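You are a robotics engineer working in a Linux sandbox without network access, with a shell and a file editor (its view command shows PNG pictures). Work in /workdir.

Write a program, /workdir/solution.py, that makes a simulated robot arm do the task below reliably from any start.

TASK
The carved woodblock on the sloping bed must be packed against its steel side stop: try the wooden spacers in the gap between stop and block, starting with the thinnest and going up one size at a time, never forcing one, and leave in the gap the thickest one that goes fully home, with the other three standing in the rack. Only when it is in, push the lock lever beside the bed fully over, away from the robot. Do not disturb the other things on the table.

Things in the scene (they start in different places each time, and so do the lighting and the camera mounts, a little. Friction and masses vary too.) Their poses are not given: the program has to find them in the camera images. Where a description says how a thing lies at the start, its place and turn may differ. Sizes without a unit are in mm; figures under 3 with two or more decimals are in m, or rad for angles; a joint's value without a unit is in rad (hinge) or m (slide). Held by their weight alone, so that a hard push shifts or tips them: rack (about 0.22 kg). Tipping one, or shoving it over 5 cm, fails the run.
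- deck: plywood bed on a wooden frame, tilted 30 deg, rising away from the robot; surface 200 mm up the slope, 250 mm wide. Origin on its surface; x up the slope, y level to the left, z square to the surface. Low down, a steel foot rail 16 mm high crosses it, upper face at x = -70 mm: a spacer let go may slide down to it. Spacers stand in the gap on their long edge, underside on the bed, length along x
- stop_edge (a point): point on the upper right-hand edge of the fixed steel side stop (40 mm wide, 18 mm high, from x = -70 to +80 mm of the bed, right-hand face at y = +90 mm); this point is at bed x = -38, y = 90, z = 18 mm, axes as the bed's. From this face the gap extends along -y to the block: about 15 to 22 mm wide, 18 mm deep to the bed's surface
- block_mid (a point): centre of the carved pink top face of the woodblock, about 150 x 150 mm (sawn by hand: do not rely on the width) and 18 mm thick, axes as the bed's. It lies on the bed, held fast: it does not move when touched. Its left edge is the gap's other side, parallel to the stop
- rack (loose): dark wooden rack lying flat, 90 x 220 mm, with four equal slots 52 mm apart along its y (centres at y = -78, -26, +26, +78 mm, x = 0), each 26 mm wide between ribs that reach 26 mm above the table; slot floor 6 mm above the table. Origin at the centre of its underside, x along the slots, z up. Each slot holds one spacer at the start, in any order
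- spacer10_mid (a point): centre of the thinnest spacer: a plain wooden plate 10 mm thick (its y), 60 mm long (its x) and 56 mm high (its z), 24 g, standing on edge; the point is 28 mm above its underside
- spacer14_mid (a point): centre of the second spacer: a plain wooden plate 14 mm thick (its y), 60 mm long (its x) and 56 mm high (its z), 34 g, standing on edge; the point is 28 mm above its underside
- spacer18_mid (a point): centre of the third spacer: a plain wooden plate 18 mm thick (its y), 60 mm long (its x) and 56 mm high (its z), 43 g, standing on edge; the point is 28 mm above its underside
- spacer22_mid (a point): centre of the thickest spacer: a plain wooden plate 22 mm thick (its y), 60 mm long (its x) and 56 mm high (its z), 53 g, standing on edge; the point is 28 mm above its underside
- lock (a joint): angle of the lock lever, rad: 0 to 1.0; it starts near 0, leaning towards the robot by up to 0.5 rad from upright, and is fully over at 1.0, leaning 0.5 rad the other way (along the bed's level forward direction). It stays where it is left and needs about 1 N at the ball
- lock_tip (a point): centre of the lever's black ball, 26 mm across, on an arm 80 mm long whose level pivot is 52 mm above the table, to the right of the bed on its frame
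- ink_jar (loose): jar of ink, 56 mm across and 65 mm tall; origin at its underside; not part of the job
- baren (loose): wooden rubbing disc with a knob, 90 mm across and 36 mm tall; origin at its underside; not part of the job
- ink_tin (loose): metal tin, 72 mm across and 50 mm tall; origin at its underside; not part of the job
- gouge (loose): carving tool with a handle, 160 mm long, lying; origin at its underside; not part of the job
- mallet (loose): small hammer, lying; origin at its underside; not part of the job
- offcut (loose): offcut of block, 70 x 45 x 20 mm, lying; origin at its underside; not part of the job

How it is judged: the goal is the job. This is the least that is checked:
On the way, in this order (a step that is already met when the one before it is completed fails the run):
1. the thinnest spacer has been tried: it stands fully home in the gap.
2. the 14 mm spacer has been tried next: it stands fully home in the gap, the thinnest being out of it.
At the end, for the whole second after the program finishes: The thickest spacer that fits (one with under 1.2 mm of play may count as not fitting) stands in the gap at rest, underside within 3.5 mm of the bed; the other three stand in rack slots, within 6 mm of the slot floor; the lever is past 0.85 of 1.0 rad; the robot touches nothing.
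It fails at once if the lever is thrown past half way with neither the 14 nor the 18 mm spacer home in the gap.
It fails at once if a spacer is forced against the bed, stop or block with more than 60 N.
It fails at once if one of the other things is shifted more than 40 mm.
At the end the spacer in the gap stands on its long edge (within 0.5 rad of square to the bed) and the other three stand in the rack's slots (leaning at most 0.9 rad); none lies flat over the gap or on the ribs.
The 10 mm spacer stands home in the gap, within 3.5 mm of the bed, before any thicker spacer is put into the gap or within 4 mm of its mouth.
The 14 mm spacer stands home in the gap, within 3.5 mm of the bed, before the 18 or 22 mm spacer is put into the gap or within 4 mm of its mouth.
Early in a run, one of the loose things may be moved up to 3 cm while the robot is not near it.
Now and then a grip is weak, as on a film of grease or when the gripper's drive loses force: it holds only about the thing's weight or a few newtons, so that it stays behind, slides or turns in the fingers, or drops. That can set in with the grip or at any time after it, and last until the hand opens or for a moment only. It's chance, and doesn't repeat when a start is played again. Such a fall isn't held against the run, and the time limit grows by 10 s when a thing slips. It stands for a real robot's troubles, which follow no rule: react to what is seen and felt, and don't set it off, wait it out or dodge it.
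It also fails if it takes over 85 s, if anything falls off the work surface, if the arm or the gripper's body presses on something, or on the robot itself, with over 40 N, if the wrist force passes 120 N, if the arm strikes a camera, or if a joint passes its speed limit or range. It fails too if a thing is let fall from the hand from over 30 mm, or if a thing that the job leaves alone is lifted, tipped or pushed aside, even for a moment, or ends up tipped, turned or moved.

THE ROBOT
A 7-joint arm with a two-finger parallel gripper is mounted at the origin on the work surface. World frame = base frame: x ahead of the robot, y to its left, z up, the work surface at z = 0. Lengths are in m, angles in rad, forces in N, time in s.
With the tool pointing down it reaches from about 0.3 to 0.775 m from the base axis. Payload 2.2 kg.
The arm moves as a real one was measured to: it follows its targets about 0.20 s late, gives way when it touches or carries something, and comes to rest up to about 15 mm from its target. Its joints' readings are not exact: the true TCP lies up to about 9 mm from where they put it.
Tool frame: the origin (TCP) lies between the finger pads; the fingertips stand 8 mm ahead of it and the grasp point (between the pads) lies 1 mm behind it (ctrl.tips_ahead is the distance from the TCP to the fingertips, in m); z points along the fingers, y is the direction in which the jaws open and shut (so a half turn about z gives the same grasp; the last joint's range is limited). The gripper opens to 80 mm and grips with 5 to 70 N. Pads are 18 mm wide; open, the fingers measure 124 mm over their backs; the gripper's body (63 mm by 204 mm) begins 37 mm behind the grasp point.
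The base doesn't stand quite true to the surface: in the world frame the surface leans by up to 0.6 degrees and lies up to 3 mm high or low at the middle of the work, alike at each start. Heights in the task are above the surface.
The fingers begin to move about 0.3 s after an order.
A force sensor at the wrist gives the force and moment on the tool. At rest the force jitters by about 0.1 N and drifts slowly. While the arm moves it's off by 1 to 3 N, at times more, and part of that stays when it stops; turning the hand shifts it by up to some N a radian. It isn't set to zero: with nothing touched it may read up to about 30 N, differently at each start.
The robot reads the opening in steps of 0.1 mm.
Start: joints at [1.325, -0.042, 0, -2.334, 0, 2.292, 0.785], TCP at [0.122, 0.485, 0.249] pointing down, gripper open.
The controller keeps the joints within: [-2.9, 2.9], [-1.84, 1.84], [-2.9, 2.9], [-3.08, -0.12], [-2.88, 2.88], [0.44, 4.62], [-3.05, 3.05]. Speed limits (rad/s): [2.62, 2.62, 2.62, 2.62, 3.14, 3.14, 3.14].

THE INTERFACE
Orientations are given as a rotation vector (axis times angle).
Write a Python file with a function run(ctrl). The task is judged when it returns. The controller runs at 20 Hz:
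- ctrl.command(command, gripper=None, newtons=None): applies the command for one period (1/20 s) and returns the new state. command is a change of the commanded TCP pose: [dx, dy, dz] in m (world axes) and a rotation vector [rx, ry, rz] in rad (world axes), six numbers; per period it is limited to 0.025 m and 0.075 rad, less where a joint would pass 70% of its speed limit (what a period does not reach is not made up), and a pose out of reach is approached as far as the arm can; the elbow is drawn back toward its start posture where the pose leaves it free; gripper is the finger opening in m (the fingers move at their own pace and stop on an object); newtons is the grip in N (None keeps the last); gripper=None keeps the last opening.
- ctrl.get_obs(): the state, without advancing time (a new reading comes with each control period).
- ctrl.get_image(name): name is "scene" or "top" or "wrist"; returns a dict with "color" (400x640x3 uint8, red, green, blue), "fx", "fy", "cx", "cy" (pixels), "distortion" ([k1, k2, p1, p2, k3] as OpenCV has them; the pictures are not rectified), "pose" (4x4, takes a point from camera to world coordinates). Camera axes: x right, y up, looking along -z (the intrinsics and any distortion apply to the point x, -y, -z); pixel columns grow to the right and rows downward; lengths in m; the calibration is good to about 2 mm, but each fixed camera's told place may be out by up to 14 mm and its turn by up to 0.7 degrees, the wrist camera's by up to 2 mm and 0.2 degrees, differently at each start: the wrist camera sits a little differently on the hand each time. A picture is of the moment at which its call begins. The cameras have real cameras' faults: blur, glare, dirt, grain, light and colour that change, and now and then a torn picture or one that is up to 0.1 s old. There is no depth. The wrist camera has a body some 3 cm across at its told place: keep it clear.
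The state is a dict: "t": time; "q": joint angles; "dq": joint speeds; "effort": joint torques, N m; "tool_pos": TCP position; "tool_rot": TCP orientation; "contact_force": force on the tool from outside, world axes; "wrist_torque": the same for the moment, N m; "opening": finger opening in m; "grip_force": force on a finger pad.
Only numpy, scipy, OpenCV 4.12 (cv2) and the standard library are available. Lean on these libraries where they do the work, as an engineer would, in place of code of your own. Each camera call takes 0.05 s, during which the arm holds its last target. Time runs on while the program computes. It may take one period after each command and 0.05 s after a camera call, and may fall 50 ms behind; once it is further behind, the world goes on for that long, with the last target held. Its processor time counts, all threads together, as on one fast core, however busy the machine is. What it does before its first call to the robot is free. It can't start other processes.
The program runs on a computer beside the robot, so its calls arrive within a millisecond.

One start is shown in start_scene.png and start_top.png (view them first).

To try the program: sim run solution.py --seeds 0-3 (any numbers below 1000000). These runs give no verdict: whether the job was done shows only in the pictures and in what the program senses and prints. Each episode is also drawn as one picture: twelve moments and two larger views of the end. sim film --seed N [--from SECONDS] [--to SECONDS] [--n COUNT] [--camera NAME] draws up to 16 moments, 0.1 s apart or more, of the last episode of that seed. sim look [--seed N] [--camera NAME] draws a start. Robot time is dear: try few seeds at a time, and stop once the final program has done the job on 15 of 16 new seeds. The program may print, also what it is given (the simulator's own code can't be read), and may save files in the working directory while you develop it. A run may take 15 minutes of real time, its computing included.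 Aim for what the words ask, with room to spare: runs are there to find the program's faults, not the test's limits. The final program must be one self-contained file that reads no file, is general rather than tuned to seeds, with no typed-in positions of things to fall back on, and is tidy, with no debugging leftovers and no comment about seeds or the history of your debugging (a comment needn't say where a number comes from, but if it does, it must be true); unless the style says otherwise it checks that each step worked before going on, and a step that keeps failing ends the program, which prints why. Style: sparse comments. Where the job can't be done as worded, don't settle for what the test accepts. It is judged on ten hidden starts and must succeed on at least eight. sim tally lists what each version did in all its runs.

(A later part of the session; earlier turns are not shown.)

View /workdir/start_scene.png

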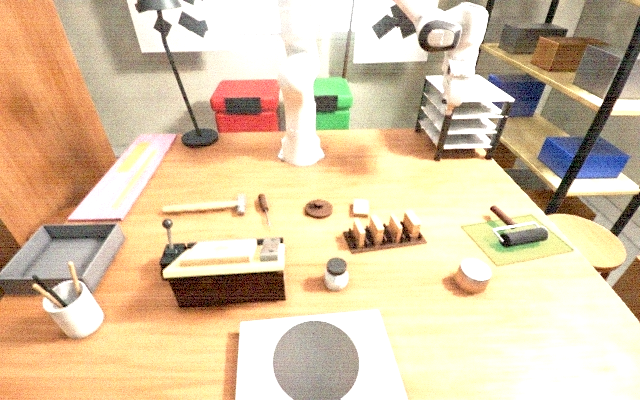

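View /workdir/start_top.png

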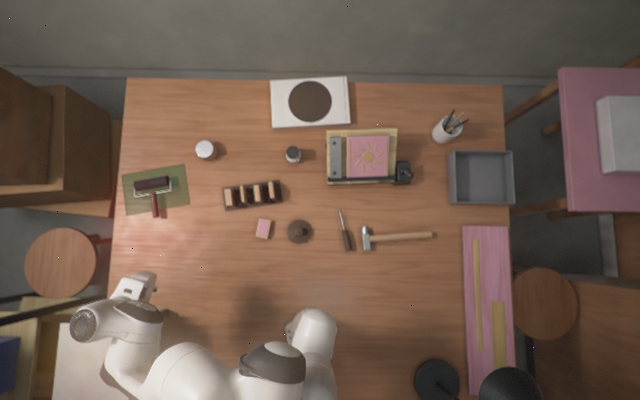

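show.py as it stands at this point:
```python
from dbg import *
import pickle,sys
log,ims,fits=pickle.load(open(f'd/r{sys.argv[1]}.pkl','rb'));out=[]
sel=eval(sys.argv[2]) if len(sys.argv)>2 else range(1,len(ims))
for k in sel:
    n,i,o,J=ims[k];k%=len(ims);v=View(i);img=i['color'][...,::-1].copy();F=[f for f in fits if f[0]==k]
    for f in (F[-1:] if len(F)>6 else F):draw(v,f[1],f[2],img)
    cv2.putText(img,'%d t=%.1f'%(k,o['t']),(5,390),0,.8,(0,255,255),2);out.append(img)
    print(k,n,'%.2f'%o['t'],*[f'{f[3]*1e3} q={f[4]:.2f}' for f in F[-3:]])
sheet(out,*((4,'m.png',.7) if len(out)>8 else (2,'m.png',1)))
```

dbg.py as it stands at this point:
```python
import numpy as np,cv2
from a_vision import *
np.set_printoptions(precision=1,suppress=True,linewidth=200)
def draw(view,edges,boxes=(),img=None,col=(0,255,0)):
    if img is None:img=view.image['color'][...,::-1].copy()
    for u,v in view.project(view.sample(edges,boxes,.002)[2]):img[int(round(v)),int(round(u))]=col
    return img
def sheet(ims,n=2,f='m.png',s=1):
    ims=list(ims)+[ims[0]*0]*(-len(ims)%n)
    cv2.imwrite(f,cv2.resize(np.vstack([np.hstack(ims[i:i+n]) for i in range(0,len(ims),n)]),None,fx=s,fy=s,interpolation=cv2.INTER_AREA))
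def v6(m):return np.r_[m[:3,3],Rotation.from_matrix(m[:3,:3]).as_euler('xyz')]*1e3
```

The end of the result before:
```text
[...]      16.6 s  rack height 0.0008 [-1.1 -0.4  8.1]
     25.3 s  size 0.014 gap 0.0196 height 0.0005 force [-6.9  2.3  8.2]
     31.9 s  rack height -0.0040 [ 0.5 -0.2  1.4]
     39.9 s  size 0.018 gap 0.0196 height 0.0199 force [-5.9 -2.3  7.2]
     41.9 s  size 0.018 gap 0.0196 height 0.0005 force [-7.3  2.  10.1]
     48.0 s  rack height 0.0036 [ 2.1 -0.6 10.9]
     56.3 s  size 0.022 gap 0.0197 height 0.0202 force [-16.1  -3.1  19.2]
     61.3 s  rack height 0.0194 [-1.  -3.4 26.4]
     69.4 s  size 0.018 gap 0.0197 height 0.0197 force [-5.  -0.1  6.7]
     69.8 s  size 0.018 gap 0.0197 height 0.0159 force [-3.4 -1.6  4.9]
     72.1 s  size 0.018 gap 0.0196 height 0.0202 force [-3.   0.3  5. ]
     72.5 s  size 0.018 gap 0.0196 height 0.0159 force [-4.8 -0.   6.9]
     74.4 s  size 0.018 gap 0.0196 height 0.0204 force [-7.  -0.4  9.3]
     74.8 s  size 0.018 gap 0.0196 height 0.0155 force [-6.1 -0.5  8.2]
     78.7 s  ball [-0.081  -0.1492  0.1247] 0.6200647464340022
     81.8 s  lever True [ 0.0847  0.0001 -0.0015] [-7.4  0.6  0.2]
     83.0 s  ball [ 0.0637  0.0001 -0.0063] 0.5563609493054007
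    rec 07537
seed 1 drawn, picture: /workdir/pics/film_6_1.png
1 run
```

```bash
cd /workdir; python3 show.py 07537; cat > tr.py <<'E'
from dbg import *
import pickle,sys
log,ims,fits=pickle.load(open(f'd/r{sys.argv[1]}.pkl','rb'))
a,b=float(sys.argv[3]),float(sys.argv[4]);st=int(sys.argv[5]) if len(sys.argv)>5 else 1
for o,ref,sent,j,z in [l for l in log if a<=l[0]['t']<=b][::st]:
    J=([i[3] for i in ims if i[2]['t']>=o['t']] or [ims[-1][3]])[0];F=J[sys.argv[2]];R=F[:3,:3]
    T=pose(*o['tool_pos'],*o['tool_rot']);H=J['held'] if J['held'] is not None else np.eye(4);e=difference(T,ref)
    print('%.2f'%o['t'],v6(inv(F)@T@H),'err',e[:3]@R*1e3,(e[3:]@R*1e3).round(),'F',(o['contact_force']-z)@R,'%.1f %.0f'%(o['opening']*1e3,o['grip_force']))
E
python3 tr.py 07537 bed 35 42.5 2; python3 tr.py 07537 rack 59.5 62 2
```

View /workdir/m.png

```text
1 wrist 2.50 [  1.2  -2.3   0.9   0.    0.  -10.9] q=0.54 [ 0.  -0.1 -0.6 -0.  -0.  -7.5] q=0.72 [ 0.2 -0.1 -0.  -2.  -4.9  1.2] q=0.54
2 wrist 7.09 [ -0.3   1.5  -1.7   0.5 -31.4   1.3] q=0.69 [  0.1   1.4  -4.1 -11.5   3.5 -17.9   1. ] q=0.49 [-0.2 -0.  -0.7 -6.1  1.3  0.2  0.2] q=0.50
3 wrist 8.54 [ 0.1  0.  -0.1  0.9 -3.5  1. ] q=0.69 [-0.6  1.2  0.8 -4.4 -0.3  3.3 -0. ] q=0.45
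4 wrist 14.24 [ -1.3   0.1  -2.   -1.3 -57.   -0.4] q=0.63 [ -2.3   1.   -2.2   0.6  -2.  -13.7] q=0.43
5 wrist 18.59 [-0.9  0.2  0.2 -0.4 -5.9  3.1] q=0.49
6 wrist 23.39 [ -3.3   2.3   0.6   6.8 -23.3   0.9] q=0.69 [ 0.2 -0.  -0.  -1.4 -0.6 -1.3  0. ] q=0.46
7 wrist 29.39 [ -5.1  -2.4  -0.2   1.7 -61.2  -0.1] q=0.59 [ 0.2  0.1 -0.2 -0.3 -9.2  2.3] q=0.45
8 wrist 33.99 [ 1.7 -0.6  0.   0.6 -3.3 22.3] q=0.50
9 wrist 38.64 [ -5.5   0.1   0.1   4.6 -14.6  -3. ] q=0.69 [ 0.1 -0.2 -0.   0.3 -0.4 -2.2  0. ] q=0.44
10 wrist 45.84 [-0.7  0.7 -1.3 -1.2 31.9  2.2] q=0.39 [ 0.4  0.1 -0.3  2.2 -2.1  0. ] q=0.47
11 wrist 49.94 [  1.3  -0.1   1.3   5.    0.9 -19.1] q=0.49
12 wrist 54.99 [-7.9 -0.4  0.2  0.5 -3.9 -0.6] q=0.71 [-0.   0.  -0.   0.1 -0.4 -0.6  0. ] q=0.43
13 wrist 59.44 [-0.3 -0.4 -0.4 -1.3 -2.4  2.3] q=0.63 [ 0.5  0.3 -0.1  1.5 -0.8 -5.4] q=0.43
14 wrist 63.44 [-0.  -2.2 -1.  -4.5  0.8 -4. ] q=0.43
15 wrist 68.09 [-0.1  0.4  1.7 -9.4 22.3  8.8] q=0.40 [ 0.  -0.1  0.1 -0.  -0.4  0.1  0. ] q=0.45
16 wrist 70.79 [ 1.2 -0.1  0.5 -4.3 -2.2  5.1] q=0.42 [-0.4  0.2 -0.  -1.7 -0.4  3.9 -0.1] q=0.46
17 wrist 73.44 [ 0.8 -0.   0.1 -1.5 -4.9  2.3] q=0.42 [ 0.  -0.1  0.  -1.1 -0.5  1.1 -0. ] q=0.46
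18 wrist 76.89
19 wrist 78.69 [0.8 1.  2.5] q=0.62
20 wrist 83.04 [1.6 0.4 1.7] q=0.56
35.04 [ -30.9  560.2  -69.4  -86.9  486.7 -195.1] err [-1.4  0.4 -1.1] [0. 4. 1.] F [ 0.3 -0.5 -0.5] 34.0 0
35.14 [ -29.4  560.8  -69.3  -85.6  483.4 -194.2] err [ 0.   0.9 -1. ] [1. 0. 2.] F [ 0.7 -0.2  0.2] 34.0 0
35.24 [ -28.4  560.6  -68.9  -85.2  481.6 -194.6] err [ 1.   0.8 -0.5] [ 1. -1.  1.] F [ 0.4 -0.3  0.3] 34.0 0
35.34 [ -28.1  560.4  -68.6  -85.3  481.  -194.9] err [ 1.3  0.6 -0.3] [ 1. -2.  1.] F [ 0.7 -0.4  0.2] 27.8 0
35.44 [ -28.5  560.3  -68.6  -85.7  481.6 -194.9] err [ 0.9  0.4 -0.3] [ 0. -1.  1.] F [ 0.8 -0.1  0.5] 18.2 0
35.54 [ -28.6  560.2  -68.6  -85.7  481.7 -194.9] err [ 0.8  0.4 -0.3] [ 0. -1.  1.] F [ 0.8 -0.4  0.9] 17.8 40
35.64 [ -28.5  560.3  -68.6  -85.7  481.6 -194.9] err [ 0.9  0.4 -0.2] [ 0. -1.  1.] F [ 0.1 -0.4 -0.2] 17.8 40
35.74 [ -27.1  560.3  -66.1  -85.3  482.6 -194. ] err [-0.2  0.6 -2.1] [ 1. -0.  2.] F [-0.5 -0.7 -1.7] 17.8 40
35.84 [ -21.3  560.6  -56.2  -85.4  486.2 -192.3] err [-1.1  1.1 -4.3] [2. 3. 3.] F [-0.3  0.3 -2. ] 17.8 40
35.94 [ -10.   561.1  -39.6  -85.2  485.2 -192.8] err [ 0.6  1.8 -4.4] [1. 2. 3.] F [ 0.8 -0.3  0.7] 17.8 40
36.04 [   3.5  559.5  -20.2  -82.7  478.2 -192.6] err [ 4.   2.6 -3. ] [ 2. -3.  1.] F [ 0.6  1.4 -0.4] 17.8 40
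36.14 [  12.8  549.5   -3.8  -79.7  465.  -190.6] err [ 5.8  2.  -2.2] [ 2. -8. -2.] F [1.7 1.2 1.1] 17.8 40
36.24 [  14.3  530.9    6.1  -76.4  452.8 -182.8] err [ 4.5 -0.2 -2.3] [ 1. -5. -1.] F [0.9 1.1 1. ] 17.8 40
36.34 [  10.8  506.5    8.6  -73.   435.3 -174.3] err [ 2.9 -2.  -3.7] [-1. -2. -2.] F [ 0.1 -0.3 -1.5] 17.8 40
36.44 [   7.3  477.4   10.3  -68.2  414.3 -161.7] err [ 2.4 -2.8 -6.1] [-3.  3. -1.] F [-1.1 -0.2  0. ] 17.8 40
36.54 [   5.6  443.8   14.1  -60.6  385.3 -147.1] err [ 4.1 -3.3 -6.9] [-3.  4. -2.] F [ 0.4  2.2 -0.5] 17.8 40
36.64 [   3.6  405.6   20.1  -52.4  350.1 -131.8] err [ 5.6 -4.6 -6.1] [-3.  3. -2.] F [-0.7  0.5  1.2] 17.8 40
36.74 [  -0.7  364.    27.3  -44.7  313.1 -116.2] err [ 5.2 -6.5 -4.5] [-4.  3. -4.] F [ 1.2  0.1 -0.6] 17.8 40
36.84 [  -6.4  321.9   34.7  -36.2  274.7 -100.2] err [ 3.5 -7.4 -3. ] [-3.  2. -5.] F [-2.4 -1.  -2.7] 17.8 40
36.94 [-12.  281.1  42.1 -27.6 235.2 -83.9] err [ 1.9 -6.9 -1.7] [-2.  1. -6.] F [-1.   1.2 -0.3] 17.8 40
37.04 [-16.9 241.8  49.5 -19.9 196.2 -68.2] err [ 0.9 -5.7 -0.2] [-1. -1. -6.] F [-1.3 -1.5  0.6] 17.8 40
37.14 [-21.5 204.7  56.6 -13.2 158.7 -53.6] err [-0.1 -4.5  1.2] [ 1. -2. -6.] F [-0.5 -0.7 -0.9] 17.8 40
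37.24 [-26.1 170.4  63.2 -10.  125.9 -35.6] err [-1.3 -3.7  2.5] [-1. -2. -1.] F [-0.5 -1.8  0.7] 17.8 40
37.34 [-31.2 141.7  68.8  -7.2  99.6 -23.1] err [-3.3 -1.7  3.5] [-1.  0.  0.] F [-0.2  0.4 -0.9] 17.8 40
37.44 [-33.6 120.5  72.9   3.   74.6 -19.8] err [-3.3  2.1  3.7] [ 6. -1. -7.] F [-0.5 -0.9  1. ] 17.8 40
37.54 [-33.5 101.8  75.1   3.3  55.4  -7.3] err [-1.4  2.8  2.9] [ 5. -2. -1.] F [ 0.4 -0.7 -0.9] 17.8 40
37.64 [-33.3  89.   73.4   2.6  37.9  -5.2] err [-0.2  2.7  3.6] [ 3. -8. -3.] F [ 0.7 -1.1  0.7] 17.8 40
37.74 [-34.   84.2  64.2   7.2  28.9  -3.6] err [-0.5  3.4  5.6] [  7. -11.  -4.] F [-0.8 -1.1 -0.9] 17.8 40
37.84 [-34.5  84.7  50.3   4.8  35.5   4.1] err [-0.7  4.4  5.7] [ 5. -4.  4.] F [ 0.  -1.6  0.6] 17.8 40
37.94 [-34.   86.2  37.3   3.1  42.2   8.4] err [0.1 5.9 1.9] [3. 2. 8.] F [-0.2  0.8 -0.3] 17.8 40
38.04 [-35.4  84.8  31.2   2.9  49.8   8.5] err [-1.   4.6 -2.8] [ 3. 10.  8.] F [-0.6  0.7 -1.4] 17.8 40
38.14 [-36.6  80.1  31.4   0.9  48.4   4.4] err [-2.2 -0.1 -2.6] [1. 8. 4.] F [-0.5 -0.2  0.3] 17.8 40
38.24 [-36.2  76.4  33.7  -2.   43.1   1.9] err [-2.1 -3.7 -0.3] [-2.  3.  2.] F [-0.2 -1.4 -0.9] 17.8 40
38.34 [-33.7  78.2  34.7  -0.3  38.1   4. ] err [ 0.2 -2.   0.7] [-0. -2.  4.] F [ 0.2 -1.3  0.3] 17.8 40
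38.44 [-31.8  83.3  33.6   4.1  37.7   6. ] err [ 2.1  3.  -0.4] [ 4. -2.  6.] F [ 0.5  1.5 -0.3] 17.8 40
38.54 [-32.1  84.6  33.1   4.7  38.6   3.6] err [ 1.9  4.2 -0.9] [ 5. -1.  3.] F [ 1.   0.9 -1.2] 17.8 40
38.64 [-34.4  80.8  34.1   0.6  39.8  -2. ] err [-0.4  0.6  0.1] [ 1. -0. -2.] F [ 0.2 -0.1 -0.8] 17.8 40
38.79 [-36.1  78.4  34.9  -1.6  41.4  -0.9] err [-2.  -2.   0.8] [-1.  1. -3.] F [-0.7 -1.1  0.6] 17.8 40
38.89 [-31.9  81.4  32.2  -0.4  43.8   6.4] err [-0.   1.1  1.8] [ 2. -2.  4.] F [-1.9 -0.5 -0.5] 17.8 40
38.99 [-25.9  85.   26.6  -0.9  47.5   7.8] err [2.7 4.6 1.5] [ 3. -6.  5.] F [ 0.6  0.5 -0.5] 17.8 40
39.09 [-27.2  84.6  23.8   0.   52.8   7.1] err [ 1.3  4.3 -0.8] [ 4. -2.  4.] F [ 0.1  1.3 -0.3] 17.8 40
39.19 [-30.5  79.7  23.7  -4.2  57.2   2.5] err [-1.9 -0.5 -0.9] [ 0.  3. -1.] F [ 0.1 -0.3 -0.8] 17.8 40
39.29 [-30.8  76.9  24.5  -7.   56.2   0.1] err [-2.2 -3.2 -0.1] [-3.  2. -3.] F [-0.8 -1.1 -0.1] 17.8 40
39.39 [-28.3  79.8  24.1  -3.6  53.6   4.5] err [ 0.2 -0.4 -0.5] [ 1. -1.  1.] F [-0.9  0.1  0.4] 17.8 40
39.49 [-25.8  83.4  23.3  -1.3  52.1   6.3] err [ 2.6  3.1 -1.4] [ 3. -3.  3.] F [ 0.2  0.9 -0.5] 17.8 40
39.59 [-26.6  82.1  23.6  -3.3  53.4   5.5] err [ 1.9  1.9 -1. ] [ 1. -1.  2.] F [ 0.5  0.6 -0.9] 17.8 40
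39.69 [-29.1  77.8  24.9  -7.3  54.1  -0.2] err [-0.5 -2.3  0.3] [-3. -1. -3.] F [-0.7 -1.3  0.4] 17.8 40
39.79 [-29.8  77.2  24.8  -6.   53.9   0.5] err [-1.3 -2.9  1.2] [-2. -1. -2.] F [-0.7 -1.1  0.8] 17.8 40
39.89 [-28.8  81.9  21.5  -0.1  54.8   9.4] err [-0.2  1.5  0.9] [4. 0. 6.] F [-1.2 -0.9  0.3] 17.8 40
39.99 [-28.2  83.8  19.1   1.5  54.3  14.5] err [ 0.1 -0.1 -0.4] [-1. -1.  0.] F [-0.9  1.  10.7] 17.8 40
40.09 [-28.   82.   18.9  -0.3  52.1  11.7] err [ 0.2 -1.8  2.4] [-2. -3. -2.] F [-0.4 -0.5 10.4] 17.8 40
40.19 [-27.5  82.6  19.1   0.5  51.2  13.5] err [ 0.7 -2.5  2.6] [-1. -4. -1.] F [-1.1 -1.6  6.6] 17.8 40
40.29 [-27.4  83.5  19.1  -1.   50.9  14.8] err [ 0.8 -2.5  2.6] [-3. -4.  1.] F [-1.  -2.2  9.1] 17.8 40
40.39 [-27.4  83.6  19.   -2.3  50.7  14. ] err [ 0.7 -3.   2.6] [-4. -4.  0.] F [-1.2 -2.  11.2] 17.8 40
40.49 [-27.5  83.6  19.   -2.   50.4  13.5] err [ 0.7 -3.   2.5] [-4. -5. -0.] F [-1.  -1.8 11. ] 17.8 40
40.59 [-27.5  83.5  19.   -1.5  49.7  12.2] err [ 0.7 -2.7  2.5] [-3. -5. -2.] F [-0.9 -0.4 10.8] 17.8 40
40.69 [-27.5  83.4  19.1  -0.   49.7  11.7] err [ 0.7 -1.9  2.6] [-2. -5. -2.] F [-0.5  0.5  9.1] 17.8 40
40.79 [-27.4  83.3  19.2   1.7  50.3  11.9] err [ 0.7 -0.9  2.7] [-0. -5. -2.] F [-0.1  1.2  7.1] 17.8 40
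40.89 [-27.4  82.8  19.3   1.6  50.3  12.3] err [ 0.8 -0.1  2.8] [-0. -5. -2.] F [-0.3  0.6  3.7] 17.8 40
40.99 [-27.6  81.7  19.2   1.   51.1  13.7] err [ 0.6 -0.   2.8] [-1. -4. -0.] F [ 0.2 -0.   4. ] 17.8 40
41.09 [-28.2  80.9  18.5   1.   52.2  12. ] err [ 0.  -0.2  2. ] [-1. -3. -2.] F [-0.1 -0.6  0.4] 17.8 40
41.19 [-29.3  81.1  16.8   3.   55.1  11.4] err [-0.4  0.1 -0.9] [ 1.  1. -0.] F [-0.4 -2.5  0.2] 17.8 40
41.29 [-29.4  80.7  15.7  -5.   58.8   1.3] err [-0.7  0.  -1.2] [-1.  4. -2.] F [0.6 1.4 1. ] 17.8 40
41.39 [-28.5  80.9  14.5  -7.5  55.7   3.2] err [0.1 0.5 0.6] [-3.  1.  0.] F [-0.6 -1.7  1.3] 17.8 40
41.49 [-27.   80.9  12.1  -3.5  36.7   4.4] err [1.9 0.3 1.1] [  1. -10.   1.] F [ 0.6 -1.5  1.5] 17.8 40
41.59 [-30.3  80.8   8.8  -0.8  29.1   6. ] err [0.2 0.2 0.8] [ 4. -4.  3.] F [-0.4 -0.5  0.9] 17.8 40
41.69 [-33.   80.9   5.3  -4.5  22.7   4.6] err [-0.9  0.5  0.2] [0. 3. 2.] F [-1.3 -0.3  1.1] 17.8 40
41.79 [-33.5  80.9   2.4  -4.3  16.8   5.7] err [-0.8  0.4  0.3] [0. 2. 3.] F [-0.8  0.1  1.8] 17.8 40
41.89 [-33.6  80.9   0.4  -3.2  17.    4.9] err [-1.   0.4  1.3] [1. 2. 2.] F [-0.9  3.1 12.2] 17.8 40
41.99 [-33.6  80.9   0.4  -2.   16.    4.9] err [ 0. -0.  0.] [ 1. -1. -0.] F [-1.4  3.  10.8] 17.8 40
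42.09 [-33.4  80.9   0.6  -2.1  15.6   5.1] err [ 0.2 -0.   0.2] [ 1. -1.  0.] F [-1.6  1.8  5.7] 17.8 40
42.19 [-33.4  80.9   0.6  -2.   15.8   6. ] err [ 0.2 -0.   0.2] [ 1. -1.  1.] F [-1.8  1.1  6. ] 17.8 40
42.29 [-33.4  80.9   0.6  -2.4  16.    5.4] err [ 0.2 -0.   0.2] [ 1. -1.  0.] F [-0.3 -0.8  1. ] 23.9 0
42.39 [-33.4  80.9   0.6  -2.8  16.2   5. ] err [0.2 0.  0.2] [ 0. -1.  0.] F [-0.3 -0.5  0.9] 29.2 0
42.49 [-33.4  81.    0.6  -2.8  16.3   5.1] err [0.2 0.  0.2] [ 0. -1.  0.] F [-0.4 -0.5  0.7] 30.0 0
59.54 [22.4 43.7 98.4 -1.7 -1.7  1.7] err [ 3.4 -2.8 -1.2] [ 1. -0. -6.] F [ 1.2 -0.4 -0.3] 21.7 40
59.64 [21.9 43.7 97.6 -5.  -3.   4.4] err [ 3.4 -3.5 -1.3] [-2. -1. -3.] F [ 2.4 -1.1  0.5] 21.7 40
59.74 [14.2 53.4 94.3 -4.1 -0.2  5.1] err [-0.2 -0.5  0.4] [-2.  1. -1.] F [0.8 0.5 0.7] 21.7 40
59.84 [ 4.6 66.8 87.5  0.1  1.1  4. ] err [-3.5  2.5  1.3] [1. 2. 1.] F [-1.6  1.2  0.3] 21.7 40
59.94 [-1.4 75.  77.8 -2.3 -0.5  5.6] err [-4.   1.3  1.2] [-2. -0.  5.] F [-0.2 -0.   0.2] 21.7 40
60.04 [-2.1 76.7 63.9 -5.5 -3.2  4.2] err [-2.3 -1.   1.1] [-5. -3.  4.] F [-0.4  0.1  0.1] 21.7 40
60.14 [-0.6 74.9 48.8 -6.7 -1.1 -1.9] err [-0.7 -2.9  0.3] [-7. -1. -2.] F [-0.3 -0.6 -1.8] 21.7 40
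60.24 [-0.3 74.4 36.  -4.9  3.4 -1.6] err [-0.1 -3.4 -1.2] [-5.  3. -2.] F [-0.4 -1.1 -0.5] 21.7 40
60.34 [-0.6 75.6 30.8 -4.6  6.7 -0.5] err [-0.3 -2.2 -3.2] [-5.  7. -0.] F [ 1.2 -0.7 -1.5] 21.7 40
60.44 [ 0.1 78.  31.8 -1.6  2.5  1.5] err [ 0.2  0.1 -2.2] [-2.  2.  2.] F [ 0.2 -0.6 -0.6] 21.7 40
60.54 [ 0.4 79.5 33.7  1.3 -0.4  0.4] err [ 0.4  1.5 -0.3] [ 1. -0.  0.] F [-0.1 -0.2 -0.1] 21.7 40
60.64 [ 1.3 79.4 34.5  2.7 -0.2 -4.9] err [1.3 1.2 0.5] [ 3. -0. -5.] F [0.5 0.1 0.3] 21.7 40
60.74 [ 2.5 77.4 33.9  0.3 -1.2 -6. ] err [ 2.5 -0.7 -0.1] [ 0. -1. -6.] F [ 0.4 -0.1  0.3] 21.7 40
60.84 [ 2.1 77.  33.3 -1.1 -2.  -1.4] err [ 2.  -0.9 -0.7] [-1. -2. -1.] F [ 0.6 -0.6 -0.3] 21.7 40
60.94 [ 0.2 79.  33.3 -0.4 -1.2  1.5] err [ 0.2  1.  -0.6] [-0. -1.  2.] F [ 0.4  0.5 -0.4] 21.7 40
61.04 [-0.9 80.4 33.6  2.8  2.7 -4.3] err [-0.8  2.2 -0.4] [ 3.  3. -4.] F [-0.3  0.5  0.1] 21.7 40
61.14 [ 0.9 77.4 31.7  0.3  1.9 -3.1] err [ 1.  -0.6  0.7] [ 0.  2. -3.] F [0.5 0.3 0.1] 21.7 40
61.24 [ 1.7 74.9 27.6 -3.5  1.   0.3] err [ 1.7 -3.   0.6] [-4.  1.  0.] F [ 0.3 -1.1 -0.2] 21.7 40
61.34 [ 1.4 76.3 25.5 -3.1 -2.   2.5] err [0.1 1.2 0.2] [ 1. -2.  1.] F [ 0.2 -0.6  1.5] 21.7 40
61.44 [ 1.  77.2 25.3 -3.3 -3.5  4.5] err [-0.3  2.1 -0.1] [ 1. -4.  3.] F [-0.1 -0.3 -0.3] 21.7 40
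61.54 [ 1.6 76.7 25.2 -2.1 -1.4 -2.7] err [ 0.4  1.4 -0.1] [ 2. -2. -4.] F [-0.1  0.2  0. ] 21.7 40
61.64 [ 2.5 75.5 25.  -1.6 -0.3 -3.9] err [ 1.2  0.2 -0.3] [ 3. -1. -5.] F [ 0.2 -0.5  0.2] 23.9 0
61.74 [ 2.7 74.7 24.9 -2.   0.3 -0.9] err [ 1.4 -0.5 -0.5] [ 2.  0. -2.] F [ 0.7 -0.7  0.2] 32.5 0
61.84 [ 2.2 75.2 24.9 -3.5 -1.1  1.5] err [ 0.9  0.  -0.4] [ 1. -1.  0.] F [ 1.1 -0.4 -0.1] 35.5 0
61.94 [ 0.7 76.  28.7 -4.5  2.   3.2] err [-0.6  0.9 -1.6] [-0.  2.  2.] F [-0.2  1.1 -1. ] 35.9 0
```

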